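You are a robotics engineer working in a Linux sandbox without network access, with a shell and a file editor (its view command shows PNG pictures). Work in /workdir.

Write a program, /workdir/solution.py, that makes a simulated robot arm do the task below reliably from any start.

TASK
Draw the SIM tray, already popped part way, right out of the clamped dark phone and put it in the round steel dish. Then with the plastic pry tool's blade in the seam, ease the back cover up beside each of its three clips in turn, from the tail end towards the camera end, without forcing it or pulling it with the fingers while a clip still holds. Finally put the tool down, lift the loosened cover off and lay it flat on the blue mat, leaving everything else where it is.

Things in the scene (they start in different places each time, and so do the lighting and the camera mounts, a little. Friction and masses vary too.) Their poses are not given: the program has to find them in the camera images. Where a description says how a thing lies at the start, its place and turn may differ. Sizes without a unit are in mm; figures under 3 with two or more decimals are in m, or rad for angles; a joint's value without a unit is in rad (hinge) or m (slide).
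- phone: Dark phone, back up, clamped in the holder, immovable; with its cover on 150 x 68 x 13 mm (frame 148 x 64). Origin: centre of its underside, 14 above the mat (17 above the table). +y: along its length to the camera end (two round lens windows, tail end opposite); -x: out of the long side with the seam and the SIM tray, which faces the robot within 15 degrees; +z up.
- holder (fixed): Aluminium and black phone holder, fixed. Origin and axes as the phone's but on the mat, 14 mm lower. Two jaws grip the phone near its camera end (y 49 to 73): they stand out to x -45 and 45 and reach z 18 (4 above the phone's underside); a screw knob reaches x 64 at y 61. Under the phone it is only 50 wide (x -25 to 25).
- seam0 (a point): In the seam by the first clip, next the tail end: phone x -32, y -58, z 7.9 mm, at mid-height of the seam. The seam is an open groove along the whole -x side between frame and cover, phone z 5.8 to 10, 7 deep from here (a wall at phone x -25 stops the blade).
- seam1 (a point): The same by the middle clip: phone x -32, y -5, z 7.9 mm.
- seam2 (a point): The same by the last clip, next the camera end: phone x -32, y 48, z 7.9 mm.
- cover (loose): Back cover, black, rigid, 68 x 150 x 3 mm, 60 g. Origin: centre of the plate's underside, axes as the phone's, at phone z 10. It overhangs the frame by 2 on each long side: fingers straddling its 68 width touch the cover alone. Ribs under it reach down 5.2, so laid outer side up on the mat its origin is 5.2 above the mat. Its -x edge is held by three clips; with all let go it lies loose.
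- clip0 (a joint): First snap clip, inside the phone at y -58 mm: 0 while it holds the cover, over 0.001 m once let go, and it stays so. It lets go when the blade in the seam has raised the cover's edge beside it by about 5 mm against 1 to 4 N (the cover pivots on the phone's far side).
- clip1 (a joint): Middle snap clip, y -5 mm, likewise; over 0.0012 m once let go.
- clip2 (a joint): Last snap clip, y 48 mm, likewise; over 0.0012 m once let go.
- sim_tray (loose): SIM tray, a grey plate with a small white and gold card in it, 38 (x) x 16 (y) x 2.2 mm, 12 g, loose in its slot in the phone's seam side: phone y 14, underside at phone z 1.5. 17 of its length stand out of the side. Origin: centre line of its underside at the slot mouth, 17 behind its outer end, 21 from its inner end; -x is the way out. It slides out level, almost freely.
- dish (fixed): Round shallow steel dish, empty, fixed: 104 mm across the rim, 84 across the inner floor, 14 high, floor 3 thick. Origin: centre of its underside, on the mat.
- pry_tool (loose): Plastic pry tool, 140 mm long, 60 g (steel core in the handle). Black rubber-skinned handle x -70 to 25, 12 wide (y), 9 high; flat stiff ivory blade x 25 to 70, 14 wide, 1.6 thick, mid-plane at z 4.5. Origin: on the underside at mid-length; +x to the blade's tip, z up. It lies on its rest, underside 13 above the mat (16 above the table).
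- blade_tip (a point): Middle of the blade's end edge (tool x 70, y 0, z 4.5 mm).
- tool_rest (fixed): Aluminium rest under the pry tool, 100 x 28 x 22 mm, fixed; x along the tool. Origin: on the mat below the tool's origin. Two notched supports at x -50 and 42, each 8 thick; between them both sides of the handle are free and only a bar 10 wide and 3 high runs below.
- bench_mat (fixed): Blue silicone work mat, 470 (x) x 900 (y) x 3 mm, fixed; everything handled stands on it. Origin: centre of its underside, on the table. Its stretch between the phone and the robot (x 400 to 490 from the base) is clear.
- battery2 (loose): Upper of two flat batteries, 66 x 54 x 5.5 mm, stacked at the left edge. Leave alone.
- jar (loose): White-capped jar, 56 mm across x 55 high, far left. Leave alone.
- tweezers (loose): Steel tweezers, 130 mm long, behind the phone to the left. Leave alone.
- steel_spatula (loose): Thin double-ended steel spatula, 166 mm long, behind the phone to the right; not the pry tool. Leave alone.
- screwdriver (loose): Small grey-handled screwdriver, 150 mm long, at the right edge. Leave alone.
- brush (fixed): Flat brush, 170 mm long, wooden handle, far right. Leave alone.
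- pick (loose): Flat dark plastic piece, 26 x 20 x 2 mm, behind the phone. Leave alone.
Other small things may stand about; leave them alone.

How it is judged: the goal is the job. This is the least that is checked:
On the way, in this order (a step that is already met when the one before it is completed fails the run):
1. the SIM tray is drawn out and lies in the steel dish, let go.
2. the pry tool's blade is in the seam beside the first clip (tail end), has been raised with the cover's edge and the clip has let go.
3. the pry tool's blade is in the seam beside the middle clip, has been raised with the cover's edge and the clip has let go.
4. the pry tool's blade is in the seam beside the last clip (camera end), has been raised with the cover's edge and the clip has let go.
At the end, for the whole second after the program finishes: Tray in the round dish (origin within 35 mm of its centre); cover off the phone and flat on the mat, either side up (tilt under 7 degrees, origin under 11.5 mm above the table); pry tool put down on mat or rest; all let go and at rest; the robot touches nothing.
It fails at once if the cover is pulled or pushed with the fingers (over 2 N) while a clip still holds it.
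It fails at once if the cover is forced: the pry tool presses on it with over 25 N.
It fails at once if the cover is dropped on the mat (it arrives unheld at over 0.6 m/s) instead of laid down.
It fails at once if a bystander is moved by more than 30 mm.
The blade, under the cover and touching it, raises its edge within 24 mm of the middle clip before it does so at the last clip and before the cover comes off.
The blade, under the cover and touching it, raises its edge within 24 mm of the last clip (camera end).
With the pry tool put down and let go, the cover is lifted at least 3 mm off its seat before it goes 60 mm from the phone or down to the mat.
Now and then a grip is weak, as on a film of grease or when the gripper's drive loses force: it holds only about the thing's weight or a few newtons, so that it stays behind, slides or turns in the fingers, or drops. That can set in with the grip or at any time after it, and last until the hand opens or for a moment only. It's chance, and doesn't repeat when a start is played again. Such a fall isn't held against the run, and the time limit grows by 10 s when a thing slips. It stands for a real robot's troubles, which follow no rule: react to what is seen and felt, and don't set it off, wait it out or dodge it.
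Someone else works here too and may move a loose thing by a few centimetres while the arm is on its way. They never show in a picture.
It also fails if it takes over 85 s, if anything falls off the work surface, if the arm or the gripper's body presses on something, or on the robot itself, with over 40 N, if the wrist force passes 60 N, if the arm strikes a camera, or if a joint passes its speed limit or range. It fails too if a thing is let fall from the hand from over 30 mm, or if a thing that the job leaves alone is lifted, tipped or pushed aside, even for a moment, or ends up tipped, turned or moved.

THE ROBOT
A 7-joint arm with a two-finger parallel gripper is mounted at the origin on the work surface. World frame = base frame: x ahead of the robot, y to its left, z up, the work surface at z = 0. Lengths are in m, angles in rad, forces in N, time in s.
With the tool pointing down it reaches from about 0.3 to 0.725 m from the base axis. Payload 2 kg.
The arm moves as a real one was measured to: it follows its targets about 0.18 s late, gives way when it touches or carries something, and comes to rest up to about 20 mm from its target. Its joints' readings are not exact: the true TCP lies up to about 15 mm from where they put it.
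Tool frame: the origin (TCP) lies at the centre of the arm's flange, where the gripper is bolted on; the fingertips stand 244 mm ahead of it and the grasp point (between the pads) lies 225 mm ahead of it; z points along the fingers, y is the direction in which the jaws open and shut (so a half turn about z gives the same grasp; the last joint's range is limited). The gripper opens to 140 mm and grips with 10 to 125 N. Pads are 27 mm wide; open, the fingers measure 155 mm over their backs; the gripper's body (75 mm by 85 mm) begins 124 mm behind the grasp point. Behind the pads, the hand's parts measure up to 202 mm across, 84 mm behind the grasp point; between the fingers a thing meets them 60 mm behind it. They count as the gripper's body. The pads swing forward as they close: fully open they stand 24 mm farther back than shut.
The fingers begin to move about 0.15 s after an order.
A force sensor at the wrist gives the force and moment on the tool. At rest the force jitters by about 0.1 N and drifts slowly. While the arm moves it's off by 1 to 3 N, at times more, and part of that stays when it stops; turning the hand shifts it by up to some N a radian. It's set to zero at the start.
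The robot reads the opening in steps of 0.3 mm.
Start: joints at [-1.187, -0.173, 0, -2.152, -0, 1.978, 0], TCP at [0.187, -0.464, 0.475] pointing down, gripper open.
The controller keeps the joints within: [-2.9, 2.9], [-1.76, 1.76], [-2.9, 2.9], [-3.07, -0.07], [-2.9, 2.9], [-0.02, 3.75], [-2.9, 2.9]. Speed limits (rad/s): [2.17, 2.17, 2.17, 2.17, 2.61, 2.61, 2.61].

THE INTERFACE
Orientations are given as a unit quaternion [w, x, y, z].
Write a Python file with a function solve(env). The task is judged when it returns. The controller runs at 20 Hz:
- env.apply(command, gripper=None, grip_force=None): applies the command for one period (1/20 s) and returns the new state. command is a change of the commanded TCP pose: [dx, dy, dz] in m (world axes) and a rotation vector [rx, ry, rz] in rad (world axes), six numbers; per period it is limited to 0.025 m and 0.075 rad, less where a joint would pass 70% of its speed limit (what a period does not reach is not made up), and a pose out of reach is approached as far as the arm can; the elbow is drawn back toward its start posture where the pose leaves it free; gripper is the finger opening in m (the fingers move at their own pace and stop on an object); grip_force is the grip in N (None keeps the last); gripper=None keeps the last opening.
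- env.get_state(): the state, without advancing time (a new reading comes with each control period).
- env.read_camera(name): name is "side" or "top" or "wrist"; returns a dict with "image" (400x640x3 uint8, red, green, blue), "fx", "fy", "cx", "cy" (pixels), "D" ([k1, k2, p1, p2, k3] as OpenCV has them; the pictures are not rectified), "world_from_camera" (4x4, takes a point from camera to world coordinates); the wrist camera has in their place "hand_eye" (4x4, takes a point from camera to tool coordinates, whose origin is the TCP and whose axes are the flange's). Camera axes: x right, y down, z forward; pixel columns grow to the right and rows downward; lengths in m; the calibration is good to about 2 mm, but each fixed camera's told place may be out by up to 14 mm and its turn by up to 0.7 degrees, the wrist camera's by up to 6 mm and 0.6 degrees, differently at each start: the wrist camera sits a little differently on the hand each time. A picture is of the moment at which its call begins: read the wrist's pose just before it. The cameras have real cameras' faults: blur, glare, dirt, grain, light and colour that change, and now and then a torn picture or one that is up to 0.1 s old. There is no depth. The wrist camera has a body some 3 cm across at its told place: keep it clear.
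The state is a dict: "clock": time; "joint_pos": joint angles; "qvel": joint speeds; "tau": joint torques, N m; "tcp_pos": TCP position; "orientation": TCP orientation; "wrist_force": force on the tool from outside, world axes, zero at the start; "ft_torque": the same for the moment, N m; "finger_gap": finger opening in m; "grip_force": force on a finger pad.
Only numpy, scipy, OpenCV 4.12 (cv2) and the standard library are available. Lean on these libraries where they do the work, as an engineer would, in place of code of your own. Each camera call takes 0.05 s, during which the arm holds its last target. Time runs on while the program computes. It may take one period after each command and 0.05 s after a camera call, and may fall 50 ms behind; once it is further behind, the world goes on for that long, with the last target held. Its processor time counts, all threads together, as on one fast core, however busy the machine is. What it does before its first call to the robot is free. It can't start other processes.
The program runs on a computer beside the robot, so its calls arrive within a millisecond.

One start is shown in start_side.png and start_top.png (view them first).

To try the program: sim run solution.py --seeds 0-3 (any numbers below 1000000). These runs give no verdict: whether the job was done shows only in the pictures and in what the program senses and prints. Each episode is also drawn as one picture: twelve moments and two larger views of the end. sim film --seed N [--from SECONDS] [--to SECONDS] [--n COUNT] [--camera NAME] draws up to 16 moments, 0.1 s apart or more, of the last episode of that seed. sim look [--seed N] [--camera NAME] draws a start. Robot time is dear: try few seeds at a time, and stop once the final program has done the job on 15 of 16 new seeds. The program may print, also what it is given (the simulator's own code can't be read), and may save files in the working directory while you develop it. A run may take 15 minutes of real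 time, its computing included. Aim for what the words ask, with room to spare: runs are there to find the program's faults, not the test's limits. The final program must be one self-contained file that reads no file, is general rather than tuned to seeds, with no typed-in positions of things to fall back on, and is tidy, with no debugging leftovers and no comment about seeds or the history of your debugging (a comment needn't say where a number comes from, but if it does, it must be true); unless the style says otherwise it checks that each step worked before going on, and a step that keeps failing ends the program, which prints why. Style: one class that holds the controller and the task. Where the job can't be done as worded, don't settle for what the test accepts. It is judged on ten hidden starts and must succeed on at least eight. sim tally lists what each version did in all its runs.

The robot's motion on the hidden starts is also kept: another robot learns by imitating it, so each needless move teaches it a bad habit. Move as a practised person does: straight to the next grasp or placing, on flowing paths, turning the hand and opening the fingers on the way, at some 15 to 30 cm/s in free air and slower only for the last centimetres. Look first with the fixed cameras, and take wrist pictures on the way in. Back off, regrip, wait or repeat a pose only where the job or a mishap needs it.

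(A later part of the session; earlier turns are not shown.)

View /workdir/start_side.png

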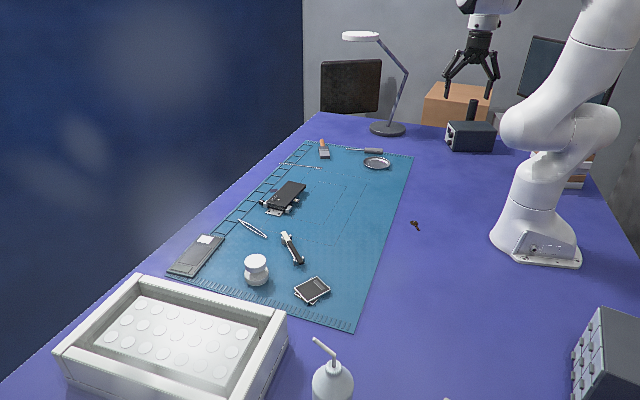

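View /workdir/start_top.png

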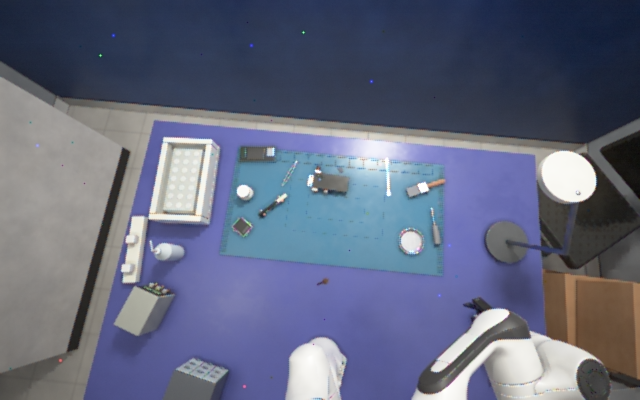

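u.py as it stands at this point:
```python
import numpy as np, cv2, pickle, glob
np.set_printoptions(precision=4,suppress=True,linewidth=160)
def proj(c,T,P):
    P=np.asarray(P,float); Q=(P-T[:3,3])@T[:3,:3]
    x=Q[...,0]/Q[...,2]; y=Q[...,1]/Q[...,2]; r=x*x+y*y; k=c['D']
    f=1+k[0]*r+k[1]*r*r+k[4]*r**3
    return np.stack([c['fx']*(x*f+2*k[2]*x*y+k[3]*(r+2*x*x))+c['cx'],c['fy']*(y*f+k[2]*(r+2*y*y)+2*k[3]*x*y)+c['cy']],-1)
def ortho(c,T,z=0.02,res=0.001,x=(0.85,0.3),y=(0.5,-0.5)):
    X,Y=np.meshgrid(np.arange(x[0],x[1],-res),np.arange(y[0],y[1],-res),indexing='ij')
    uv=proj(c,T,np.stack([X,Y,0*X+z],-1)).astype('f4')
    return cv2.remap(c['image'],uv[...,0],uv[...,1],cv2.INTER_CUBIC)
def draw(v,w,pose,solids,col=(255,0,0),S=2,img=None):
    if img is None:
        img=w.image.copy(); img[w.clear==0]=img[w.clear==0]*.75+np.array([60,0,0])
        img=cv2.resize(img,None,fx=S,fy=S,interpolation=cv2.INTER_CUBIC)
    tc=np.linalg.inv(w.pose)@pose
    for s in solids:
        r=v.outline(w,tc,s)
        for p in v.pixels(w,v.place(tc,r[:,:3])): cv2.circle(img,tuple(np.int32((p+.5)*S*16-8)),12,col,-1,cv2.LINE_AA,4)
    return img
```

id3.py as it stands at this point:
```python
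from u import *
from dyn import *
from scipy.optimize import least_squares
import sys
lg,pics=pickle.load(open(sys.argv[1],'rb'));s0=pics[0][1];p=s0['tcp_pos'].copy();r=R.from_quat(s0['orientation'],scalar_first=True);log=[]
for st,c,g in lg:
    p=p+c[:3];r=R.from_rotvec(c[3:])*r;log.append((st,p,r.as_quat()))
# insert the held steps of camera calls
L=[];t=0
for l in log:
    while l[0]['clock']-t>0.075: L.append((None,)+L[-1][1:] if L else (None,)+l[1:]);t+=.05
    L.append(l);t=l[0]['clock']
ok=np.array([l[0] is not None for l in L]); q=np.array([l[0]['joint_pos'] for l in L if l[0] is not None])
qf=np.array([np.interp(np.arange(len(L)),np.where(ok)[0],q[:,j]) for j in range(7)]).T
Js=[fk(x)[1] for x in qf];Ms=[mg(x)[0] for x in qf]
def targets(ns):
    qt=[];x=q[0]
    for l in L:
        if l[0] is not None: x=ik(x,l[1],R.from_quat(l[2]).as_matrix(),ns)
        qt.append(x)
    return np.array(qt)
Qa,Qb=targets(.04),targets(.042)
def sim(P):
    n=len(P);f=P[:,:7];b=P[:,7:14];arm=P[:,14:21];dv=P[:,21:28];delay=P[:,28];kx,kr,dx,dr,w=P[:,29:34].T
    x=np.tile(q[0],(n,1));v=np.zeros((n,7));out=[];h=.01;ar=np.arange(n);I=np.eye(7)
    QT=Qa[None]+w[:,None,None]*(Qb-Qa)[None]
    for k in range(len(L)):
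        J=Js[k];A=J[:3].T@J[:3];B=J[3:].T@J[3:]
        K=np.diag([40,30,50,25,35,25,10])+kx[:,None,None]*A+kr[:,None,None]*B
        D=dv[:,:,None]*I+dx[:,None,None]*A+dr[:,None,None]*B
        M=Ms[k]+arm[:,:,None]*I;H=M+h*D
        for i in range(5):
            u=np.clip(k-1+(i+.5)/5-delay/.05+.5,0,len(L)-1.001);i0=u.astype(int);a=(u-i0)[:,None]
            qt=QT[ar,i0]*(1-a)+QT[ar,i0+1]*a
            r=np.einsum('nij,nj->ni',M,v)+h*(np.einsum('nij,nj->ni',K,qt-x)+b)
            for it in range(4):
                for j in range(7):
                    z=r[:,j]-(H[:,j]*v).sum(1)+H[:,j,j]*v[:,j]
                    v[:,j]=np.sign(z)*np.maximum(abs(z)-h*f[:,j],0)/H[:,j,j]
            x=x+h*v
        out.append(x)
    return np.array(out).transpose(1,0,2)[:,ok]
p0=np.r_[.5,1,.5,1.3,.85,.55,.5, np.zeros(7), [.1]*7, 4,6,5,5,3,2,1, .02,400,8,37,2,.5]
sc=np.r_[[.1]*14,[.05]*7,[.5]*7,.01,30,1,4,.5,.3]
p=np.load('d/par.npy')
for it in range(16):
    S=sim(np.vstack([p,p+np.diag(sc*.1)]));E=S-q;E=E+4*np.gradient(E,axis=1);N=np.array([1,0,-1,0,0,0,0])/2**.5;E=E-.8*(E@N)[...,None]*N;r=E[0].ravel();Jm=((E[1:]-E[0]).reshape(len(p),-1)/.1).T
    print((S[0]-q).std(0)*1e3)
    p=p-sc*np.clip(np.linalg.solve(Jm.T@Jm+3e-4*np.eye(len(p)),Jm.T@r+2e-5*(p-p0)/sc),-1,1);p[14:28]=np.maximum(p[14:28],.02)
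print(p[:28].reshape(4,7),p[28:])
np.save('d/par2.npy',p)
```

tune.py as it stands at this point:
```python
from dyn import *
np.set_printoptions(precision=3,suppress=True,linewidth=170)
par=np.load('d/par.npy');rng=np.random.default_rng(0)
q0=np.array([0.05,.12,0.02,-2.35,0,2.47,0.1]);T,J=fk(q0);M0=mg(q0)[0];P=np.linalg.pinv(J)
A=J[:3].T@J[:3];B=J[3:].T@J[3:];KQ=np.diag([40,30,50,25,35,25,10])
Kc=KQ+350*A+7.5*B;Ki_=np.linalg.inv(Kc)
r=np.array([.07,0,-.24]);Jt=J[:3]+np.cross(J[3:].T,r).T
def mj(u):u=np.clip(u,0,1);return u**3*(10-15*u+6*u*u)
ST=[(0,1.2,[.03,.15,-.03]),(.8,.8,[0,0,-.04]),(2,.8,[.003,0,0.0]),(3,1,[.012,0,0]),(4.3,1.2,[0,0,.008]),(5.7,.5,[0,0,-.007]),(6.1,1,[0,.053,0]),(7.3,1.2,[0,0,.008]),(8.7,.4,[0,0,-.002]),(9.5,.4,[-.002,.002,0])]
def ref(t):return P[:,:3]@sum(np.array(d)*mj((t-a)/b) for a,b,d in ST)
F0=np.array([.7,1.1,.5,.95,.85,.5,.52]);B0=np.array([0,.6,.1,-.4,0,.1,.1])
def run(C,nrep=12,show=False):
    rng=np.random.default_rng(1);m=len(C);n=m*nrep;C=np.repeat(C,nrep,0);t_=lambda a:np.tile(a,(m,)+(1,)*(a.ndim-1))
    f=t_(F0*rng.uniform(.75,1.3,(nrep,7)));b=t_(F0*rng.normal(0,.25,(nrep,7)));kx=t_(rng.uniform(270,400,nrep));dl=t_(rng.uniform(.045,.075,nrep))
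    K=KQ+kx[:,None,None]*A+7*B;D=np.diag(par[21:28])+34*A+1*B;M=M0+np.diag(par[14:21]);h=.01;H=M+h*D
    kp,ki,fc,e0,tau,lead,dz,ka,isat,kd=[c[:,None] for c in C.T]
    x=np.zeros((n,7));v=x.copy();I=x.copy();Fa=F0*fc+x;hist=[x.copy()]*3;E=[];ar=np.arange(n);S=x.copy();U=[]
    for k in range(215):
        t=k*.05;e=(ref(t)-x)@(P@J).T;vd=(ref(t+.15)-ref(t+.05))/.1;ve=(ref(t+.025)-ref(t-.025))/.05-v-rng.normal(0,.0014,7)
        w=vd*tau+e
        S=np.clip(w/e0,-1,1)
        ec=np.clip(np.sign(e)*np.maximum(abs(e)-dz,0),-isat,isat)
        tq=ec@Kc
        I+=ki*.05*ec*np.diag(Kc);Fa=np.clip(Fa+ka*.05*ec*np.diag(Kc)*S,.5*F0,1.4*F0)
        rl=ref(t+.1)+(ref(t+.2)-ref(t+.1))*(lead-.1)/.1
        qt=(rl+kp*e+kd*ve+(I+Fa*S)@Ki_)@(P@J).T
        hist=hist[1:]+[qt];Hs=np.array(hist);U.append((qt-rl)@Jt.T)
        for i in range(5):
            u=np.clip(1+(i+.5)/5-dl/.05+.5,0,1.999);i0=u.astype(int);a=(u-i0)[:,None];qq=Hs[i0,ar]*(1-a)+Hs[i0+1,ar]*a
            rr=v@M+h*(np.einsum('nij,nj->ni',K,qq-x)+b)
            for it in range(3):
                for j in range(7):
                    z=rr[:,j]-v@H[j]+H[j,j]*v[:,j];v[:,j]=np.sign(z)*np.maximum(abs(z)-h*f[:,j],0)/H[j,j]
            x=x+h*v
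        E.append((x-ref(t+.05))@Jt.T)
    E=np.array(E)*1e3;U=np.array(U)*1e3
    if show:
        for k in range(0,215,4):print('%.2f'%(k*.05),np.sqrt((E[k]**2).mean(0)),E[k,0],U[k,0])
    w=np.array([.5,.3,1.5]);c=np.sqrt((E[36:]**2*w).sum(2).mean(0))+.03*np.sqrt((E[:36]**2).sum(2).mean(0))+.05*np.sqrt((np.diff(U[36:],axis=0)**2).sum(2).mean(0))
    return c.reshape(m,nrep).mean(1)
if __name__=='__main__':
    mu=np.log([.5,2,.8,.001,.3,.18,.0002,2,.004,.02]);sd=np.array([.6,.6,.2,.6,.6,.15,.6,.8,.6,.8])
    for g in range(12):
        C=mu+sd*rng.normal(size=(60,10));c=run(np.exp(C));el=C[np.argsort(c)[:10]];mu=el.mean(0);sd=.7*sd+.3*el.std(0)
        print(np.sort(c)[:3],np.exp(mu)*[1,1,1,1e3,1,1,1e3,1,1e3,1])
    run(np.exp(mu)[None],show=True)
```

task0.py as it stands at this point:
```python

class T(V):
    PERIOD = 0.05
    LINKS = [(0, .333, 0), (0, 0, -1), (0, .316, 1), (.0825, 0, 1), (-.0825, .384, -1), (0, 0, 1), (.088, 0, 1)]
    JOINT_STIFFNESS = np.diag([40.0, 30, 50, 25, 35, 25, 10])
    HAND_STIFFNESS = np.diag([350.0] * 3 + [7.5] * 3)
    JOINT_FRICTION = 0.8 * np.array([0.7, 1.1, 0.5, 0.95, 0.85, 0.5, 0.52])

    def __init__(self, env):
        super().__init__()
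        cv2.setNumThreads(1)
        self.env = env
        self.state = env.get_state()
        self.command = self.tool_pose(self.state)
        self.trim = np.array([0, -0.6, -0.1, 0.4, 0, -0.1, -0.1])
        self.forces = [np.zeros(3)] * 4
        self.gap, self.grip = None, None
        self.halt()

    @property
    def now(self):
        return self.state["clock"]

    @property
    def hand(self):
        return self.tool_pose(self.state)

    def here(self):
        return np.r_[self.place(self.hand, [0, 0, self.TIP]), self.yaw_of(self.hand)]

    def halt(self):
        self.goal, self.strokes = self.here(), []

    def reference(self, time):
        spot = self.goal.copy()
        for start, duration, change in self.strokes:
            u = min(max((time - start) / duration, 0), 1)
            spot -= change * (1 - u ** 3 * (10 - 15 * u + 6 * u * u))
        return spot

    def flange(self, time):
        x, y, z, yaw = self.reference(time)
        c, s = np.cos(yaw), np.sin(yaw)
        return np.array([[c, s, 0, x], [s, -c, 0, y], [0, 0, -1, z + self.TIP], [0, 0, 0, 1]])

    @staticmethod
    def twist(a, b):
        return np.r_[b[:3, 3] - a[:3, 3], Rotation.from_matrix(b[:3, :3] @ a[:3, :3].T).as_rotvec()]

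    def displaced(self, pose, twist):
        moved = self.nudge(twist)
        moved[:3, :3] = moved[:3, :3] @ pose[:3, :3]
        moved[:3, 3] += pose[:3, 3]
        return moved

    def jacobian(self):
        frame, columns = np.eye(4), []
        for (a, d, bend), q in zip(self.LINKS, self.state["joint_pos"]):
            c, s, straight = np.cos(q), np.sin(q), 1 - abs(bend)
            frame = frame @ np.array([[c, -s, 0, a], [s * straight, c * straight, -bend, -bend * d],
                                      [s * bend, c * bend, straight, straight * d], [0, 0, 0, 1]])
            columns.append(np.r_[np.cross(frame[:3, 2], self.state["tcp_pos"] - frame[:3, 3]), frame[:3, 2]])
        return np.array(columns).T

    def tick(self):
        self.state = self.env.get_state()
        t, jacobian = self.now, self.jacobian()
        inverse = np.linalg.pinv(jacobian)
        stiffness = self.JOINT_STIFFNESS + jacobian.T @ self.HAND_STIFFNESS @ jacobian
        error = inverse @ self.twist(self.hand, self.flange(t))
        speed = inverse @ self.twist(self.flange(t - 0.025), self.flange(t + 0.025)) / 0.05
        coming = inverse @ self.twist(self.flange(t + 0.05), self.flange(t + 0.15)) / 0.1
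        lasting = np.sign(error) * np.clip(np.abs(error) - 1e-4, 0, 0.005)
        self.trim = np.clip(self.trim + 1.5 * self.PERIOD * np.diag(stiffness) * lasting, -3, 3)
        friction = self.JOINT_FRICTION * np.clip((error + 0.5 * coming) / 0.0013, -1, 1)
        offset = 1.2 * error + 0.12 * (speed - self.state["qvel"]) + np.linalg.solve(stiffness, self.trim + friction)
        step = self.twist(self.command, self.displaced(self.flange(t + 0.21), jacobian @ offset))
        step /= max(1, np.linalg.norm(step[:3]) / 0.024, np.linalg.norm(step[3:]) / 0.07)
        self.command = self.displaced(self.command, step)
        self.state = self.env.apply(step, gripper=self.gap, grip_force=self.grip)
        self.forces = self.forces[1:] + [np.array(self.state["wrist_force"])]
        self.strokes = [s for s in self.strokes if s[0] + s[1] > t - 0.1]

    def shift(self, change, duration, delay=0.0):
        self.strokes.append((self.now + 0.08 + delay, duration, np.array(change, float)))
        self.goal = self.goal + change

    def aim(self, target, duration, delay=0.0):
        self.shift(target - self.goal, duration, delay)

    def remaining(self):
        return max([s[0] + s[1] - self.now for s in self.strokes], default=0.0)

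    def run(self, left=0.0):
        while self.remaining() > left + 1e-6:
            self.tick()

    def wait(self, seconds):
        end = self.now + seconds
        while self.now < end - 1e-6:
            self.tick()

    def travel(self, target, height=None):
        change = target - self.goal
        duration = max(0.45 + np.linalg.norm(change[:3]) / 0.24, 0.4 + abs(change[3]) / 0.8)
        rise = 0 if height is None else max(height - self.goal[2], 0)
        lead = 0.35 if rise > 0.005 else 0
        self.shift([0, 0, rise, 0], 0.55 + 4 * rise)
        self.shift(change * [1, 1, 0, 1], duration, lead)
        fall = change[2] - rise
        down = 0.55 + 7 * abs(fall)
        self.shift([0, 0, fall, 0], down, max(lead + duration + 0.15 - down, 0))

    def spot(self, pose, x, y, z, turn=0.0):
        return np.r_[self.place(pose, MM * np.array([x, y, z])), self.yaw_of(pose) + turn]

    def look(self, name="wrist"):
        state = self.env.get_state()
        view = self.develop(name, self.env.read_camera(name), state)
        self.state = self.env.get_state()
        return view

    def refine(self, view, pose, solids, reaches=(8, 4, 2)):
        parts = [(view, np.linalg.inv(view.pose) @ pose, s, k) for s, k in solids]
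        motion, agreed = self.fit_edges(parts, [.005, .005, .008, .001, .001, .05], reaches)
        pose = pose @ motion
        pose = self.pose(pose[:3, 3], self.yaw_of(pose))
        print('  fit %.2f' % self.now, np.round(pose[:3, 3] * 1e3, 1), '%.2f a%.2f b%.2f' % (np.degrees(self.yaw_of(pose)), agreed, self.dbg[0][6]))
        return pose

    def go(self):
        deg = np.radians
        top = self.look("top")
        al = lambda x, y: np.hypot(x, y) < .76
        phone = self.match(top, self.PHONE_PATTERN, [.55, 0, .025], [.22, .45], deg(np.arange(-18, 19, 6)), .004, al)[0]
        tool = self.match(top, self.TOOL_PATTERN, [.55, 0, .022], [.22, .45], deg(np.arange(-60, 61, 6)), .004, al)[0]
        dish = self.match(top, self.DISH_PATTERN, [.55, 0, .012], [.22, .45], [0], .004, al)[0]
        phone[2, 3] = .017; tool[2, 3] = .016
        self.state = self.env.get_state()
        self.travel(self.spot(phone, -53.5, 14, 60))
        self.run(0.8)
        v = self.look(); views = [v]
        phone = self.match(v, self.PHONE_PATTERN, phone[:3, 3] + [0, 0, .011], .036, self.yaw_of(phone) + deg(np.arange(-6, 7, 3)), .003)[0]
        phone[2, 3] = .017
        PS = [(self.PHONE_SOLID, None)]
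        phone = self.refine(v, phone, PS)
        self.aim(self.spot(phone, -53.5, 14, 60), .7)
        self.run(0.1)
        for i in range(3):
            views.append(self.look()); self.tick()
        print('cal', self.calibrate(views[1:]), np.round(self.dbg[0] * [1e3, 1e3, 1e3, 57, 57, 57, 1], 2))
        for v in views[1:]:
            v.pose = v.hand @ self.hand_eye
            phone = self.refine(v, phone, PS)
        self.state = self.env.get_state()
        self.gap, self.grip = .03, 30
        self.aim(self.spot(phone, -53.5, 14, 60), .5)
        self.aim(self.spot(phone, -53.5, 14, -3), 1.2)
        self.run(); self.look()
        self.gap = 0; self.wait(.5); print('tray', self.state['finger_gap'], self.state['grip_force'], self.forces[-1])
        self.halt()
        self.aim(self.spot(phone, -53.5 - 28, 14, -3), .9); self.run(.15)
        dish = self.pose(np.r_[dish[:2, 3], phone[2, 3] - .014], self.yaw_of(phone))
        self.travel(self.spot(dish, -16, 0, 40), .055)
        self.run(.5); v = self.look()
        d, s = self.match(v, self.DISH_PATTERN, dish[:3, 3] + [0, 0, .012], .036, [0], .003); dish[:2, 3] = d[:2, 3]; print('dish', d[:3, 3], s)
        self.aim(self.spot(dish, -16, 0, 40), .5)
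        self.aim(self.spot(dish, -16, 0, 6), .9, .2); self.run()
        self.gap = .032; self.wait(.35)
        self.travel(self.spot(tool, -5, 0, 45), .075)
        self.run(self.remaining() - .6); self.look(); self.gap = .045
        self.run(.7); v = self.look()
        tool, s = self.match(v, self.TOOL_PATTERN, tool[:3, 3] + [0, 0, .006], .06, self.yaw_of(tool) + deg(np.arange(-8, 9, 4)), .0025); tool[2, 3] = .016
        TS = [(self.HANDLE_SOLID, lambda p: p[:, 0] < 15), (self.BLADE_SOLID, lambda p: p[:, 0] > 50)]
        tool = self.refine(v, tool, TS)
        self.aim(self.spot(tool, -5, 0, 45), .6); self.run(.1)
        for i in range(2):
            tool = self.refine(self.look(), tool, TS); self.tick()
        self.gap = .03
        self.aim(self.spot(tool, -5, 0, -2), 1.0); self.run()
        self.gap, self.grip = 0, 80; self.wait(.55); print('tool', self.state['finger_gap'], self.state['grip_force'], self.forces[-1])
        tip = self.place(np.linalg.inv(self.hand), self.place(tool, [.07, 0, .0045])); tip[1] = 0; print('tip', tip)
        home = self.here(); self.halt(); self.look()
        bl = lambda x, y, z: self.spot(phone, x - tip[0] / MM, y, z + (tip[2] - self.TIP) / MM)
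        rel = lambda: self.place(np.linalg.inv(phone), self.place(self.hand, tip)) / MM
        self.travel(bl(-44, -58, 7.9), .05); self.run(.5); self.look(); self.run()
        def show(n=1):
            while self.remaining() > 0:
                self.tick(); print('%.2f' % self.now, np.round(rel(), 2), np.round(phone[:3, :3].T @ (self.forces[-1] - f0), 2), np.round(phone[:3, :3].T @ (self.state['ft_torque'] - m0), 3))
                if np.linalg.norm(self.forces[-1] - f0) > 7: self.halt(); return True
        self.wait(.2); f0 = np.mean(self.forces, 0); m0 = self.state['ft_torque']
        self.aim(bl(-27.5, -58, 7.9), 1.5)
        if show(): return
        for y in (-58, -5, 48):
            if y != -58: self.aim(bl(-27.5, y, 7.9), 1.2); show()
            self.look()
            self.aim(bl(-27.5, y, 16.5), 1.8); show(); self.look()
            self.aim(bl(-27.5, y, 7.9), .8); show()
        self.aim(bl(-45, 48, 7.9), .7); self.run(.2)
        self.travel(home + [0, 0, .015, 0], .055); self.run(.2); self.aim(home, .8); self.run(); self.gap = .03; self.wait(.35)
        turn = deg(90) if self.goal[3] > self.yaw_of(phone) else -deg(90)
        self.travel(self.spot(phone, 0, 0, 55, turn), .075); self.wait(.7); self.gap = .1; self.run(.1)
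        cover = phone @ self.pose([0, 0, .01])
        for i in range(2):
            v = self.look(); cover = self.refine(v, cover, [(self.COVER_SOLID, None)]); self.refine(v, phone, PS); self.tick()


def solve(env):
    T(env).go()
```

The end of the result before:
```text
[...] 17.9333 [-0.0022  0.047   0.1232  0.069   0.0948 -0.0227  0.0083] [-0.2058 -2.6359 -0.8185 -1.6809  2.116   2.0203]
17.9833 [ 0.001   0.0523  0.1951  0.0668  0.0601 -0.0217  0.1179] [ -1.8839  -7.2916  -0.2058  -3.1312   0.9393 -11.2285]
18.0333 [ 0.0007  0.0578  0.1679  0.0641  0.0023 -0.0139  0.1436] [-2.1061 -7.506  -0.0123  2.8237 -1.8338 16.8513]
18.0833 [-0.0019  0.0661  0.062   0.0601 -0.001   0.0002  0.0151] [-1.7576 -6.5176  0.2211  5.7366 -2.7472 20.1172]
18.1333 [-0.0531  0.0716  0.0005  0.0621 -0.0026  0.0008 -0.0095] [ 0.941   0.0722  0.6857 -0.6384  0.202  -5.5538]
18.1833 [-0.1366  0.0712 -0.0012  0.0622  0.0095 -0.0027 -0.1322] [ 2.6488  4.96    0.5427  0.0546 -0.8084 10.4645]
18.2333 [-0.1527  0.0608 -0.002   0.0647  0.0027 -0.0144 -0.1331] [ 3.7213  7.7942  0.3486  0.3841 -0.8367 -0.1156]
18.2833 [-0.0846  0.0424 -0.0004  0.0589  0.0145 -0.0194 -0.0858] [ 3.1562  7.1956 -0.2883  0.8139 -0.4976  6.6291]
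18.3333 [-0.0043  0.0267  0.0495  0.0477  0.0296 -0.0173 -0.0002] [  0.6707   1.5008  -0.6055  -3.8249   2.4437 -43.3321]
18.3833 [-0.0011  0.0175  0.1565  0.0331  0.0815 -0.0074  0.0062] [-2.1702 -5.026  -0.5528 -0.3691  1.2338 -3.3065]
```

```bash
cd /workdir; python3 - <<'E'
s=open('tune.py').read()
s=s.replace("d/par.npy","d/par2.npy").replace("350*A+7.5*B","380*A+13*B").replace("F0=np.array([.7,1.1,.5,.95,.85,.5,.52])","F0=np.array([.75,1.15,.7,.97,.85,.55,.48])")
s=s.replace("rng.uniform(270,400,nrep)","rng.uniform(350,400,nrep)").replace("rng.uniform(.045,.075,nrep)","rng.uniform(.06,.11,nrep)").replace("+7*B;","+13*B;").replace("34*A+1*B","35*A+1.8*B")
s=s.replace("hist=[x.copy()]*3","hist=[x.copy()]*4").replace("np.clip(1+(i+.5)/5-dl/.05+.5,0,1.999)","np.clip(2+(i+.5)/5-dl/.05+.5,0,2.999)")
s=s.replace("kp,ki,fc,e0,tau,lead,dz,ka,isat,kd=[c[:,None] for c in C.T]","kp,ki,fc,e0,tau,lead,e1,k1,isat,kd,kd1,ke=[c[:,None] for c in C.T];dz=1e-4;ka=0;Y=np.array([1,0,1,0,1,0,1])>0;e0=np.where(Y,e1,e0);kp=np.where(Y,k1,kp);kd=np.where(Y,kd1,kd)")
s=s.replace("w=vd*tau+e","w=vd*tau+e+ke*ve")
s=s.replace("mu=np.log([.5,2,.8,.001,.3,.18,.0002,2,.004,.02]);sd=np.array([.6,.6,.2,.6,.6,.15,.6,.8,.6,.8])","mu=np.log([.7,1.5,.8,.0015,.5,.22,.003,.4,.004,.08,.06,.05]);sd=np.array([.6,.6,.2,.6,.6,.15,.6,.8,.6,.8,.8,.8])").replace("(60,10)","(80,12)").replace("range(12)","range(16)").replace("[1,1,1,1e3,1,1,1e3,1,1e3,1]","[1,1,1,1e3,1,1,1e3,1,1e3,1,1,1]").replace("nrep=12","nrep=20").replace("+.05*np.sqrt","+.15*np.sqrt")
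s=s.replace("    for g in range","    print(run(np.array([[1.2,1.5,.8,.0013,.5,.21,.0013,1.2,.005,.12,.12,0]])))\n    for g in range")
open('tune.py','w').write(s)
E
time python3 tune.py
```

```text
[1.276]
[1.304 1.311 1.316] [0.804 1.674 0.886 1.516 0.635 0.22  2.078 0.497 4.902 0.062 0.061 0.034]
[1.238 1.24  1.241] [0.634 1.71  0.919 1.755 0.743 0.225 2.056 0.475 4.762 0.067 0.066 0.033]
[1.137 1.202 1.235] [0.64  1.666 0.93  1.595 0.772 0.222 1.518 0.515 4.759 0.063 0.052 0.03 ]
[1.195 1.209 1.21 ] [0.697 1.486 0.948 2.09  0.719 0.22  1.393 0.452 5.622 0.079 0.049 0.036]
[1.137 1.14  1.144] [0.934 1.517 0.9   2.041 0.669 0.219 1.224 0.589 7.879 0.083 0.045 0.03 ]
[1.128 1.132 1.142] [1.058 1.253 0.895 2.106 0.742 0.228 1.29  0.612 7.462 0.084 0.049 0.03 ]
[1.097 1.116 1.13 ] [1.006 1.008 0.913 2.473 0.916 0.236 1.27  0.624 8.248 0.09  0.047 0.027]
[1.099 1.111 1.115] [1.056 1.022 0.918 2.575 0.835 0.229 1.601 0.827 6.904 0.071 0.039 0.017]
[1.071 1.089 1.09 ] [0.988 1.073 0.924 2.617 0.782 0.229 1.748 0.779 6.16  0.088 0.048 0.018]
[1.059 1.062 1.065] [0.989 0.915 0.951 3.065 0.921 0.228 1.908 0.868 5.746 0.092 0.068 0.017]
[1.055 1.06  1.065] [1.016 0.869 0.972 2.77  0.907 0.226 1.924 0.849 6.043 0.098 0.065 0.016]
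[1.053 1.055 1.058] [1.022 0.799 0.966 2.756 0.803 0.228 1.845 0.944 5.548 0.101 0.066 0.017]
[1.049 1.052 1.052] [1.061 0.885 0.954 2.952 0.893 0.228 1.84  0.923 5.326 0.101 0.082 0.018]
[1.042 1.046 1.05 ] [1.036 0.906 0.952 2.96  0.849 0.228 1.768 1.092 5.728 0.102 0.078 0.017]
[1.033 1.038 1.039] [1.044 0.87  0.955 2.641 0.836 0.23  1.691 1.1   6.021 0.106 0.079 0.012]
[1.035 1.039 1.04 ] [1.093 0.796 0.954 2.782 0.791 0.232 1.873 1.094 6.172 0.105 0.074 0.009]
0.00 [0.02  0.102 0.02 ] [-0.02  -0.102  0.02 ] [ 8.27   0.325 -2.621]
0.20 [0.864 2.236 1.339] [-1.04  -1.225  1.919] [ 9.795  2.116 -5.863]
0.40 [1.311 2.896 1.563] [-1.952  1.846  2.677] [11.217 -1.957 -6.566]
0.60 [1.278 3.121 0.484] [-1.86   2.589  0.763] [11.979 -2.478 -3.724]
0.80 [0.573 3.66  0.832] [-0.761  3.547  0.417] [10.669 -4.588 -4.463]
1.00 [0.513 2.2   0.81 ] [0.203 2.181 1.074] [ 3.246 -3.497 -7.198]
1.20 [0.758 0.602 0.86 ] [1.357 0.762 1.029] [ 2.492 -5.889 -6.721]
1.40 [0.628 0.446 2.209] [ 0.745  0.303 -1.497] [ 3.192 -3.227 -3.016]
1.60 [0.605 0.37  1.554] [ 1.296  0.36  -0.922] [-5.561 -3.018  2.86 ]
1.80 [0.793 0.366 0.77 ] [ 1.587  0.368 -0.343] [-5.989 -3.228  2.7  ]
2.00 [0.609 0.354 0.508] [ 1.547  0.345 -0.253] [-4.467 -3.235  1.307]
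2.20 [0.564 0.333 0.481] [ 0.765  0.316 -0.35 ] [ 1.815 -3.672 -2.776]
2.40 [0.559 0.308 0.589] [-0.633  0.301 -0.377] [ 3.497 -3.712 -2.801]
2.60 [0.592 0.343 0.457] [-0.698  0.363  0.459] [ 3.687 -3.303 -4.09 ]
2.80 [0.555 0.357 0.314] [-0.672  0.359  0.623] [ 5.792 -3.126 -3.992]
3.00 [0.403 0.351 0.308] [-0.609  0.36   0.684] [ 3.942 -3.631 -4.568]
3.20 [0.572 0.331 0.578] [-0.921  0.344  1.042] [ 5.224 -5.328 -4.976]
3.40 [0.443 0.308 0.682] [-0.699 -0.154  1.011] [ 5.164 -5.016 -5.288]
3.60 [0.464 0.162 0.323] [-0.347 -0.041  0.508] [ 4.674 -2.545 -4.984]
3.80 [0.392 0.247 0.246] [-0.162  0.182  0.202] [ 5.782 -1.538 -4.73 ]
4.00 [0.346 0.265 0.247] [0.051 0.225 0.19 ] [ 2.586 -1.491 -1.947]
4.20 [0.367 0.266 0.251] [0.051 0.225 0.19 ] [ 2.102 -1.538 -2.276]
4.40 [0.327 0.266 0.249] [0.051 0.225 0.061] [-1.157 -1.499  2.252]
4.60 [0.271 0.253 0.836] [-0.174  0.209 -0.996] [ 1.332 -0.845  4.459]
4.80 [0.54  0.258 0.512] [ 0.885  0.271 -1.114] [-3.5   -0.707  3.76 ]
5.00 [0.43  0.228 0.427] [ 0.432  0.203 -0.808] [-2.82  -0.719  3.499]
5.20 [0.386 0.216 0.368] [ 0.362  0.174 -0.546] [-4.51  -1.016  3.209]
5.40 [0.316 0.207 0.265] [ 0.468  0.175 -0.466] [-3.678 -1.115  2.579]
5.60 [0.327 0.207 0.285] [ 0.476  0.175 -0.454] [-1.985 -1.223  1.21 ]
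5.80 [0.551 0.216 0.635] [0.622 0.185 0.73 ] [ 1.212 -2.782 -5.912]
6.00 [0.772 0.198 0.88 ] [0.434 0.206 1.996] [ 1.298 -1.844 -7.612]
6.20 [0.599 0.888 1.302] [-0.456 -0.67  -0.717] [ 4.535 -0.527 -2.094]
6.40 [0.67  1.229 0.601] [-0.102 -0.841  0.167] [ 2.754 -0.115 -4.46 ]
6.60 [0.83  1.365 0.382] [-0.964  1.297  0.751] [ 4.609 -3.109 -4.929]
6.80 [0.366 0.657 0.512] [-0.652  0.625  0.796] [ 5.417 -1.983 -4.901]
7.00 [0.411 0.652 0.281] [-0.405  0.566  0.26 ] [ 5.35  -2.709 -3.321]
7.20 [0.357 0.33  0.284] [-0.335  0.507  0.306] [ 4.5   -2.72  -3.472]
7.40 [0.337 0.506 0.292] [-0.34   0.507  0.176] [ 1.195 -2.615  2.944]
7.60 [0.335 0.428 0.464] [ 0.116  0.537 -0.169] [ 0.401 -2.037  3.061]
7.80 [0.444 0.439 0.695] [ 0.354  0.548 -1.42 ] [-0.925 -1.61   4.925]
8.00 [0.329 0.431 0.403] [ 0.2    0.5   -0.891] [-1.031 -1.65   3.809]
8.20 [0.298 0.44  0.335] [ 0.091  0.467 -0.544] [-2.67  -2.149  3.469]
8.40 [0.195 0.447 0.341] [-0.017  0.456 -0.784] [-1.63  -2.171  2.609]
8.60 [0.202 0.443 0.331] [-0.011  0.44  -0.779] [-0.705 -2.345  1.905]
8.80 [0.436 0.447 0.332] [ 0.007  0.438 -0.221] [ 2.406 -2.881 -4.791]
9.00 [0.501 0.459 0.591] [0.422 0.444 1.324] [ 3.181 -2.054 -6.04 ]
9.20 [0.394 0.446 0.536] [0.305 0.438 1.094] [ 2.823 -2.057 -4.295]
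9.40 [0.381 0.44  0.492] [0.305 0.438 1.094] [ 1.91  -2.236 -3.693]
9.60 [0.456 0.586 0.301] [ 0.958 -0.164  1.028] [-2.688 -0.147  1.043]
9.80 [0.6   0.773 0.525] [ 1.075 -0.734 -0.158] [-3.971  0.205  2.664]
10.00 [0.46  0.525 0.381] [ 0.924 -0.293 -0.303] [-5.032 -1.873  2.673]
10.20 [0.451 0.502 0.352] [ 0.926 -0.293 -0.295] [-5.327 -1.729  2.792]
10.40 [0.416 0.502 0.347] [ 0.719 -0.31  -0.277] [-5.497 -1.833  2.629]
10.60 [0.393 0.503 0.346] [ 0.569 -0.322 -0.281] [-4.703 -1.769  2.301]

real	0m29.226s
user	0m29.252s
sys	0m0.508s
```

```bash
cd /workdir; python3 - <<'E'
s=open('tune.py').read()
s=s.replace("x=np.zeros((n,7));v=x.copy()","N=np.eye(7)-P@J;nv=N[2]/N[2,2];amp=t_(rng.choice([0,.05,.25,-.25],nrep))[:,None];x=np.zeros((n,7))+amp*nv;v=0*x")
s=s.replace("I=x.copy();Fa=F0*fc+x;","I=0*x;Fa=F0*fc+0*x;")
s=s.replace("ve=(ref(t+.025)-ref(t-.025))/.05-v-rng.normal(0,.0014,7)","ve=((ref(t+.025)-ref(t-.025))/.05-v-rng.normal(0,.0014,7))@(P@J).T;vd=vd-USE*.82*x[:,2:3]*N[2]")
s=s.replace("@Ki_)@(P@J).T","@Ki_)@(P@J).T+amp*nv*np.exp(-.41*t)").replace("def mj","USE=1\ndef mj")
s=s.replace("    print(run(","    for USE in (0,1):print(run(")
open('tune.py','w').write(s)
E
python3 tune.py | head -50
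```

```text
[1.622]
[1.293]
[1.339 1.34  1.393] [0.753 1.538 0.882 1.759 0.492 0.222 2.739 0.53  4.952 0.064 0.061 0.038]
[1.282 1.319 1.344] [0.496 1.674 0.939 1.996 0.416 0.231 3.025 0.567 5.717 0.06  0.054 0.027]
[1.228 1.295 1.364] [0.603 1.722 0.921 1.808 0.36  0.227 1.837 0.681 7.429 0.064 0.042 0.031]
[1.295 1.304 1.313] [0.742 1.992 0.951 1.69  0.297 0.218 2.518 0.751 8.595 0.068 0.062 0.033]
[1.197 1.227 1.261] [0.726 1.714 0.934 1.555 0.305 0.22  2.531 0.846 9.392 0.074 0.065 0.034]
[1.24  1.243 1.266] [0.747 1.83  0.923 1.734 0.324 0.228 2.387 0.89  8.072 0.085 0.076 0.028]
[1.216 1.221 1.248] [0.693 1.52  0.923 1.726 0.373 0.237 2.705 0.98  7.885 0.078 0.075 0.029]
[1.177 1.215 1.223] [0.859 1.48  0.922 1.682 0.374 0.235 2.735 0.944 8.994 0.072 0.076 0.022]
[1.211 1.211 1.213] [0.793 1.475 0.923 1.783 0.348 0.231 3.443 0.925 8.164 0.087 0.089 0.021]
[1.153 1.164 1.173] [0.821 1.369 0.945 2.064 0.354 0.231 3.85  1.052 7.901 0.087 0.096 0.022]
[1.158 1.159 1.167] [0.89  1.397 0.95  2.047 0.368 0.233 3.543 1.048 8.173 0.087 0.093 0.018]
[1.141 1.151 1.152] [0.889 1.342 0.939 2.034 0.367 0.235 3.371 1.126 7.667 0.091 0.093 0.016]
[1.14  1.141 1.143] [0.964 1.271 0.936 2.157 0.39  0.233 4.033 1.125 7.201 0.1   0.094 0.014]
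[1.106 1.111 1.132] [0.98  1.212 0.929 2.14  0.382 0.235 4.228 1.193 6.954 0.1   0.094 0.013]
[1.127 1.128 1.128] [0.983 1.152 0.93  2.101 0.394 0.238 4.801 1.212 7.167 0.101 0.093 0.01 ]
[1.115 1.117 1.119] [1.016 1.092 0.928 2.151 0.403 0.235 6.107 1.223 6.262 0.109 0.092 0.008]
0.00 [0.02  0.102 0.02 ] [-0.02  -0.102  0.02 ] [ 7.932  1.047 -2.645]
0.20 [0.847 2.103 1.39 ] [-1.025 -1.155  1.97 ] [ 9.495  2.235 -5.907]
0.40 [1.378 3.392 1.519] [-1.97   2.316  2.635] [11.316 -3.007 -6.297]
0.60 [1.157 2.848 0.481] [-1.767  2.278  0.741] [12.208 -2.133 -4.046]
0.80 [0.526 3.977 0.925] [-0.58   3.926  0.202] [10.873 -6.094 -4.535]
1.00 [0.6   1.547 0.709] [0.613 1.282 0.823] [ 3.397 -2.833 -7.232]
1.20 [0.902 0.673 0.86 ] [ 1.668 -0.388  0.818] [ 2.214 -0.603 -7.012]
1.40 [0.603 0.655 2.341] [ 0.926 -0.258 -1.725] [ 3.207 -0.608 -2.905]
1.60 [0.755 0.517 1.251] [ 1.649 -0.192 -0.783] [-5.63  -1.151  2.153]
1.80 [0.697 0.534 0.724] [ 1.737 -0.117 -0.445] [-5.999 -1.417  2.835]
2.00 [0.573 0.448 0.494] [ 1.226  0.215 -0.246] [-6.591 -2.01   3.011]
2.20 [0.483 0.486 0.359] [ 0.612  0.232 -0.095] [ 0.989 -1.387 -2.999]
2.40 [0.681 0.447 0.574] [-0.692  0.15  -0.096] [ 2.531 -1.324 -2.903]
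2.60 [0.61  0.448 0.529] [-1.182  0.195  0.418] [ 3.249 -1.336 -3.756]
2.80 [0.495 0.437 0.387] [-0.844  0.097  0.854] [ 4.932 -0.978 -4.345]
3.00 [0.431 0.433 0.37 ] [-0.655  0.169  0.913] [ 3.806 -0.955 -4.957]
3.20 [0.54  0.419 0.514] [-0.932  0.185  0.769] [ 5.157 -1.106 -5.025]
3.40 [0.401 0.379 0.65 ] [-0.543  0.147  0.848] [ 4.877 -1.207 -5.418]
3.60 [0.395 0.435 0.286] [-0.071  0.214  0.478] [ 4.716 -1.29  -5.035]
3.80 [0.431 0.544 0.222] [0.127 0.167 0.064] [ 7.019 -1.18  -4.774]
4.00 [0.334 0.542 0.223] [0.245 0.184 0.041] [ 1.051 -1.384 -0.865]
4.20 [0.326 0.596 0.228] [0.233 0.37  0.041] [ 0.588 -1.604 -1.135]
4.40 [0.341 0.506 0.279] [ 0.244  0.187 -0.089] [-2.857 -1.856  1.808]
4.60 [0.28  0.556 0.914] [-0.093  0.328 -1.307] [-0.389 -1.691  3.943]
4.80 [0.395 0.473 0.713] [-0.006  0.218 -1.555] [-1.129 -1.464  4.21 ]
5.00 [0.368 0.487 0.424] [ 0.328  0.224 -0.833] [-3.929 -1.739  3.335]
5.20 [0.329 0.45  0.44 ] [ 0.392  0.181 -0.619] [-5.234 -1.73   3.058]
5.40 [0.343 0.441 0.306] [-0.01   0.101 -0.564] [-1.865 -1.722  2.744]
5.60 [0.306 0.418 0.313] [ 0.016  0.117 -0.517] [-0.68  -1.363  1.938]
5.80 [0.44  0.429 0.651] [0.308 0.19  0.746] [ 1.377 -1.633 -5.827]
6.00 [0.704 0.384 0.981] [0.616 0.107 2.19 ] [ 1.138 -1.383 -7.422]
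6.20 [0.467 0.849 1.191] [-0.311 -0.254 -0.578] [ 5.231 -2.362 -1.614]
```

```bash
cd /workdir; python3 - <<'E'
s=open('task0.py').read()
s=s.replace("np.diag([350.0] * 3 + [7.5] * 3)","np.diag([380.0] * 3 + [13.0] * 3)").replace("0.8 * np.array([0.7, 1.1, 0.5, 0.95, 0.85, 0.5, 0.52])","np.array([0.69, 1.06, 0.64, 0.89, 0.78, 0.5, 0.44])\n    FRICTION_BAND = MM * np.array([5, 2.1, 5, 2.1, 5, 2.1, 5])")
s=s.replace("[0, -0.6, -0.1, 0.4, 0, -0.1, -0.1]","[0, -0.7, 0, 0.5, 0, -0.1, 0]")
s=s.replace("        lasting =","        coming -= 0.82 * self.state['joint_pos'][2] * (np.eye(7) - inverse @ jacobian)[2]\n        lasting =")
s=s.replace("0, 0.005)","0, 0.006)").replace("1.5 * self.PERIOD","1.2 * self.PERIOD").replace("(error + 0.5 * coming) / 0.0013","(error + 0.4 * coming) / self.FRICTION_BAND").replace("1.2 * error + 0.12 *","0.95 * error + 0.1 *").replace("t + 0.21","t + 0.23")
s=s.replace("self.spot(tool, -5, 0, -2), 1.0","self.spot(tool, -5, 0, -6), 1.0").replace("0, 80;","0, 45;")
a=s.index("        def show");b=s.index("        self.aim(bl(-45, 48")
s=s[:a]+'''        rec = []
        def show(tag):
            while self.remaining() > 0:
                self.tick(); rec.append((tag, self.now, rel(), phone[:3, :3].T @ (self.forces[-1] - f0), phone[:3, :3].T @ (self.state['ft_torque'] - m0)))
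                if np.linalg.norm(self.forces[-1] - f0) > 7: self.halt(); return True
        self.wait(.3); f0 = np.mean(self.forces, 0); m0 = self.state['ft_torque']
        self.aim(bl(-27.5, -58, 7.9), 1.5)
        bad = show('in')
        for y in (-58, -5, 48):
            if bad: break
            if y != -58: self.aim(bl(-27.5, y, 7.9), 1.2); show('slide')
            for k in range(2):
                self.look()
                for j in range(6): self.shift([0, 0, 7.6 * MM / 6, 0], .7, .25 * j)
                self.shift([0, 0, 0, 0], 2.3); show('up%d_%d' % (y, k)); self.look()
                self.aim(bl(-27.5, y, 7.9), .8); show('down')
        _pk.dump(rec, open('d/rec_%d.pkl' % _tm.time(), 'wb'))
        if bad: return
'''+s[b:]
s=s.replace("self.refine(v, phone, PS); self.tick()\n","""self.refine(v, phone, PS); self.tick()
        self.gap = .084
        dz = (self.TIP - self.fingertip(.068)) / MM
        self.aim(self.spot(cover, 0, 0, -3 - dz, turn), 1.1); self.run(); self.look()
        self.gap, self.grip = 0.05, 20; self.wait(.5); print('cover', self.state['finger_gap'], self.state['grip_force'], self.forces[-1]); self.halt(); self.look()
        f0 = np.mean(self.forces, 0); self.shift([0, 0, .02, 0], 1.0)
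        while self.remaining() > 0: self.tick(); print(np.round(self.forces[-1] - f0, 1), end='')
        self.look()
        self.travel(self.spot(phone, -115, 0, 8, turn), .05); self.run(); f0 = np.mean(self.forces, 0)
        for j in range(12): self.shift([0, 0, -.003, 0], .6, .2 * j)
        while self.remaining() > 0:
            self.tick(); z = (self.here()[2] - phone[2, 3]) / MM + dz
            if z < -6: print('%.1f' % z, np.round(self.forces[-1] - f0, 1))
            if self.forces[-1][2] - f0[2] > 3: break
        self.halt(); self.gap = .09; self.wait(.4); self.shift([0, 0, .05, 0], .7); self.run(); self.look()
""")
open('task0.py','w').write(s)
E
cat > plot.py <<'E'
from u import *
import sys
rows=[]
for f in sys.argv[1:]:
    rec=pickle.load(open(f,'rb'));tags=[]
    for r in rec:
        if r[0].startswith('up') and r[0] not in tags:tags.append(r[0])
    ims=[]
    for k in range(0,len(tags),2):
        im=np.full((330,520,3),255,np.uint8);P=lambda z,f:(int((z-7)*50),int(270+f*65))
        for z in range(7,18):cv2.line(im,P(z,1),P(z,-4),(220,)*3);cv2.putText(im,str(z),P(z,.8),0,.4,0)
        for F in range(-4,1):cv2.line(im,P(7,F),P(18,F),(220,)*3)
        for t,c in zip(tags[k:k+2],[(0,0,255),(255,0,0)]):
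            cv2.polylines(im,[np.int32([P(r[2][2],r[3][2]) for r in rec if r[0]==t])],False,c,1,cv2.LINE_AA)
        cv2.putText(im,f+tags[k],(5,15),0,.5,0);ims.append(im)
    if len(ims)==3:rows.append(np.hstack(ims))
    for r in [r for r in rec if r[0]=='in'][::3]:print(np.round(r[2],1),np.round(r[3],1))
cv2.imwrite('m.png',np.vstack(rows))
E
cat vis.py task0.py wrap.py > dev.py; for s in 1 3; do sim run dev.py --seeds $s; mv d/run_* d/r$s.pkl; mv d/rec_* d/c$s.pkl; done; python3 plot.py d/c1.pkl d/c3.pkl
```

View /workdir/m.png

```text
seed 1: ran (57.34 s, 0.14 s of it while the program computed)
  peaks (forces smoothed over 0.04 s; joint_speed as a share of its limit): {'wrist_N': 4.69, 'joint_speed': 0.62}
  printed:
      fit 3.09 [681.3  49.5  26.3] 13.78 a0.57 b-0.03
    cal 0.8181818181818182 [ 1.47  3.56  1.26 -0.28  0.1  -0.19  0.97]
      fit 4.09 [677.6  54.5  28.6] 13.71 a0.52 b0.09
      fit 4.09 [678.2  54.8  27.4] 13.71 a0.51 b0.04
      fit 4.09 [678.1  54.6  27.8] 13.77 a0.64 b0.07
    tray 0.0 0.0 [0.0274 0.8518 0.0926]
    dish [0.546  0.195  0.0258] 0.43250614
      fit 11.69 [ 554.9 -220.1   15.8] 4.33 a0.31 b0.15
      fit 12.34 [ 553.7 -217.5   11.8] 7.16 a0.66 b0.03
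      fit 12.44 [ 553.6 -217.7    9.6] 7.06 a0.72 b0.02
    tool 0.009486 44.147691745018925 [0.2617 0.8366 0.8246]
    tip [0.0747 0.     0.2337]
      fit 47.59 [681.6  56.3  28.1] 13.21 a0.85 b0.03
      fit 47.59 [681.6  56.3  18.1] 13.21 a0.85 b0.03
      fit 47.69 [681.6  56.2  28.2] 13.23 a0.88 b0.00
      fit 47.69 [681.6  56.2  18.4] 13.24 a0.86 b0.04
    cover 0.066681 20.750727653503418 [ 0.254  -0.3806  1.0931]
    [-0.1 -0.2  0.3][-0.2 -0.2  0.4][ 0.   0.1 -0.5][-0.  -0.2 -1.2][-0.1  0.1 -1.5][ 0.  -0.  -1.7][-0.   0.3 -1.6][-0.1  0.4 -2.9][-0.5  0.5 -2. ][-0.4  0.5 -1.7][ 0.6  0.5 -1.8][ 0.2  0.5 -1.1][-0.3  0.1 -1.4][ 0.5  0.3 -1.5][-0.7  0.5 -0.9][-0.4  0.6 -1.3][-0.1  0.4 -0.6][-0.5  0.1 -1. ][-0.1  0.2 -0.9][-0.1  0.2 -1.2][-0.1  0.  -1.1][-0.   0.2 -1. ]-6.6 [-0.3 -0.  -0. ]
    -7.4 [ 0.  -0.1 -0.1]
    -8.1 [ 0.2 -0.2  0.1]
    -8.8 [ 0.3 -0.2  0.1]
    -9.6 [0.6 0.5 0.4]
    -10.4 [-0.1  0.4  0.2]
    -11.1 [ 0.1 -0.5  0.1]
    -11.8 [ 0.  -0.3  0.1]
    -12.5 [0.1 0.1 0. ]
    -13.3 [-0.3  0.5  0.4]
    -14.0 [0.  0.2 0.6]
    -14.8 [0.1 0.4 0.2]
    -15.6 [ 0.1 -0.1  0.2]
    -16.3 [0.2 0.  0.5]
    -17.0 [0.3 0.1 0.2]
    -17.8 [0.1 0.  0.3]
    -18.6 [ 0.3 -0.1  0.1]
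    -19.5 [-0.2 -0.1 -0.2]
    -20.2 [-0.1  0.3  0. ]
    -20.8 [0.6 0.1 0.2]
    -21.3 [-1.3  0.2  5.7]
seed 1 drawn, picture: /workdir/pics/film_18_1.png
1 run
seed 3: ran (57.76 s, 0.11 s of it while the program computed)
  peaks (forces smoothed over 0.04 s; joint_speed as a share of its limit): {'wrist_N': 7.83, 'joint_speed': 0.39}
  printed:
      fit 2.76 [555.4  43.   33.7] 3.10 a0.63 b-0.10
    cal 1.0 [-1.28 -0.76 -0.55 -0.29  0.06 -0.06  0.9 ]
      fit 3.76 [556.6  46.3  31.3] 3.01 a0.58 b-0.01
      fit 3.76 [556.9  46.5  30.8] 2.96 a0.55 b0.00
      fit 3.76 [556.7  46.6  31. ] 3.06 a0.58 b-0.04
    tray 0.0 0.0 [ 0.0044 -0.0057 -0.2034]
    dish [ 0.394 -0.263  0.029] 0.6786691
      fit 12.56 [506.1 210.7  17.6] -12.89 a0.24 b-0.06
      fit 13.21 [506.9 212.7  18. ] -11.23 a0.22 b-0.07
      fit 13.31 [507.  213.3  18.1] -11.47 a0.22 b-0.01
    tool 0.009765 42.06124678828928 [0.9429 4.333  1.632 ]
    tip [0.0744 0.     0.2354]
      fit 48.01 [556.1  48.2  34. ] 2.32 a0.48 b0.02
      fit 48.01 [556.1  48.2  24. ] 2.32 a0.48 b0.02
      fit 48.11 [557.4  48.2  34.9] 2.26 a0.54 b-0.00
      fit 48.11 [556.7  48.1  25. ] 2.55 a0.47 b0.02
    cover 0.049941 1.1643407505107461 [ 0.7745 -0.2767  1.9565]
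    [0.2 0.2 1. ][-0.2  0.   0.9][-0.7 -0.1 -1.1][-0.5 -0.  -1. ][-0.8  0.2 -1.3][-0.9  0.2 -1.4][-0.8  0.5 -1.7][-1.1  0.7 -1.6][-0.6 -0.3 -1.2][-0.6 -0.2 -0.3][-0.6 -0.1 -1.5][-1.1  0.4 -0.7][-0.9  0.5 -0.9][-0.6  0.6 -1.4][-0.5  0.  -1.1][-0.9  0.2 -1.2][-0.6  0.4 -0.9][-0.9  0.1 -1.2][-1.1  0.2 -1.2][-0.8  0.1 -0.8][-0.8  0.2 -1.2][-0.7  0.2 -1.2]-6.5 [-0.3 -0.2 -0.2]
    -7.3 [-0.4 -0.2  0. ]
    -8.1 [0.5 0.3 0.2]
    -8.8 [-0.5 -0.1 -0.1]
    -9.5 [-0.2 -0.3  0.1]
    -10.3 [0.2 0.  0.4]
    -11.0 [ 0.1 -0.   0.6]
    -11.7 [0.2 0.3 0.5]
    -12.5 [ 0.2 -0.3  0.2]
    -13.4 [0.4 0.2 0.2]
    -14.2 [0.3 0.3 0.3]
    -14.9 [ 0.2  0.3 -0.1]
    -15.6 [0.  0.1 0. ]
    -16.2 [ 0.2 -0.3  0.4]
    -16.9 [-0.  -0.   0.2]
    -17.7 [ 0.1 -0.3  0.5]
    -18.5 [0.1 0.3 0.2]
    -19.4 [ 0.4  0.4 -0.2]
    -20.2 [ 0.3  0.5 -0.1]
    -20.9 [0.3 0.4 0.2]
    -21.6 [-0.2  0.2  0.4]
    -22.2 [-0.   0.2  0.3]
    -22.7 [ 0.3 -0.1  0.2]
    -23.1 [-0.  -0.3  0.1]
    -23.4 [ 0.  -0.1  0.4]
    -23.7 [0.1 0.4 0.1]
    -23.8 [ 0.1  0.  -0.2]
    -23.8 [0.2 0.  0.3]
seed 3 drawn, picture: /workdir/pics/film_19_3.png
1 run
[-43.9 -57.2   7.8] [-0.1  0.  -0.2]
[-43.9 -57.2   7.8] [-0.2 -0.1 -0.2]
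[-44.  -57.3   7.7] [-0.1 -0.1  0.1]
[-42.7 -57.8   7.7] [ 0.1  0.  -0.4]
[-40.2 -58.4   7.7] [-0.4 -0.2  0.3]
[-37.1 -58.3   7.4] [-0.1  0.2 -0.3]
[-33.8 -58.    7.5] [ 0.1 -0.3 -0.1]
[-30.9 -58.5   7.6] [-0.  -0.3  0.1]
[-29.1 -58.3   7.2] [ 0.   0.1 -0.2]
[-27.7 -58.3   7.3] [ 0.1  0.5 -0.1]
[-27.5 -58.6   7.5] [0.1 0.1 0.1]
[-45.  -57.8   7.2] [-0.  -0.  -0.2]
[-45.  -58.2   7.2] [-0.  -0.3  0. ]
[-44.3 -57.7   7.7] [-0.1  0.3  0.2]
[-43.  -57.6   8.1] [-0.3 -0.1  0.1]
[-40.3 -57.9   8. ] [-0.4 -0.4 -0.3]
[-37.3 -57.6   7.6] [ 0.5  0.3 -0.3]
[-33.9 -57.9   7.7] [-0.3  0.   0.2]
[-31.3 -58.1   7.5] [ 0.3  0.1 -0.1]
[-29.  -57.9   7.4] [-0.   0.3 -0.5]
[-27.8 -58.1   7.3] [ 0.1  0.2 -0. ]
[-27.6 -58.2   7.4] [-0.1 -0.   0. ]
```

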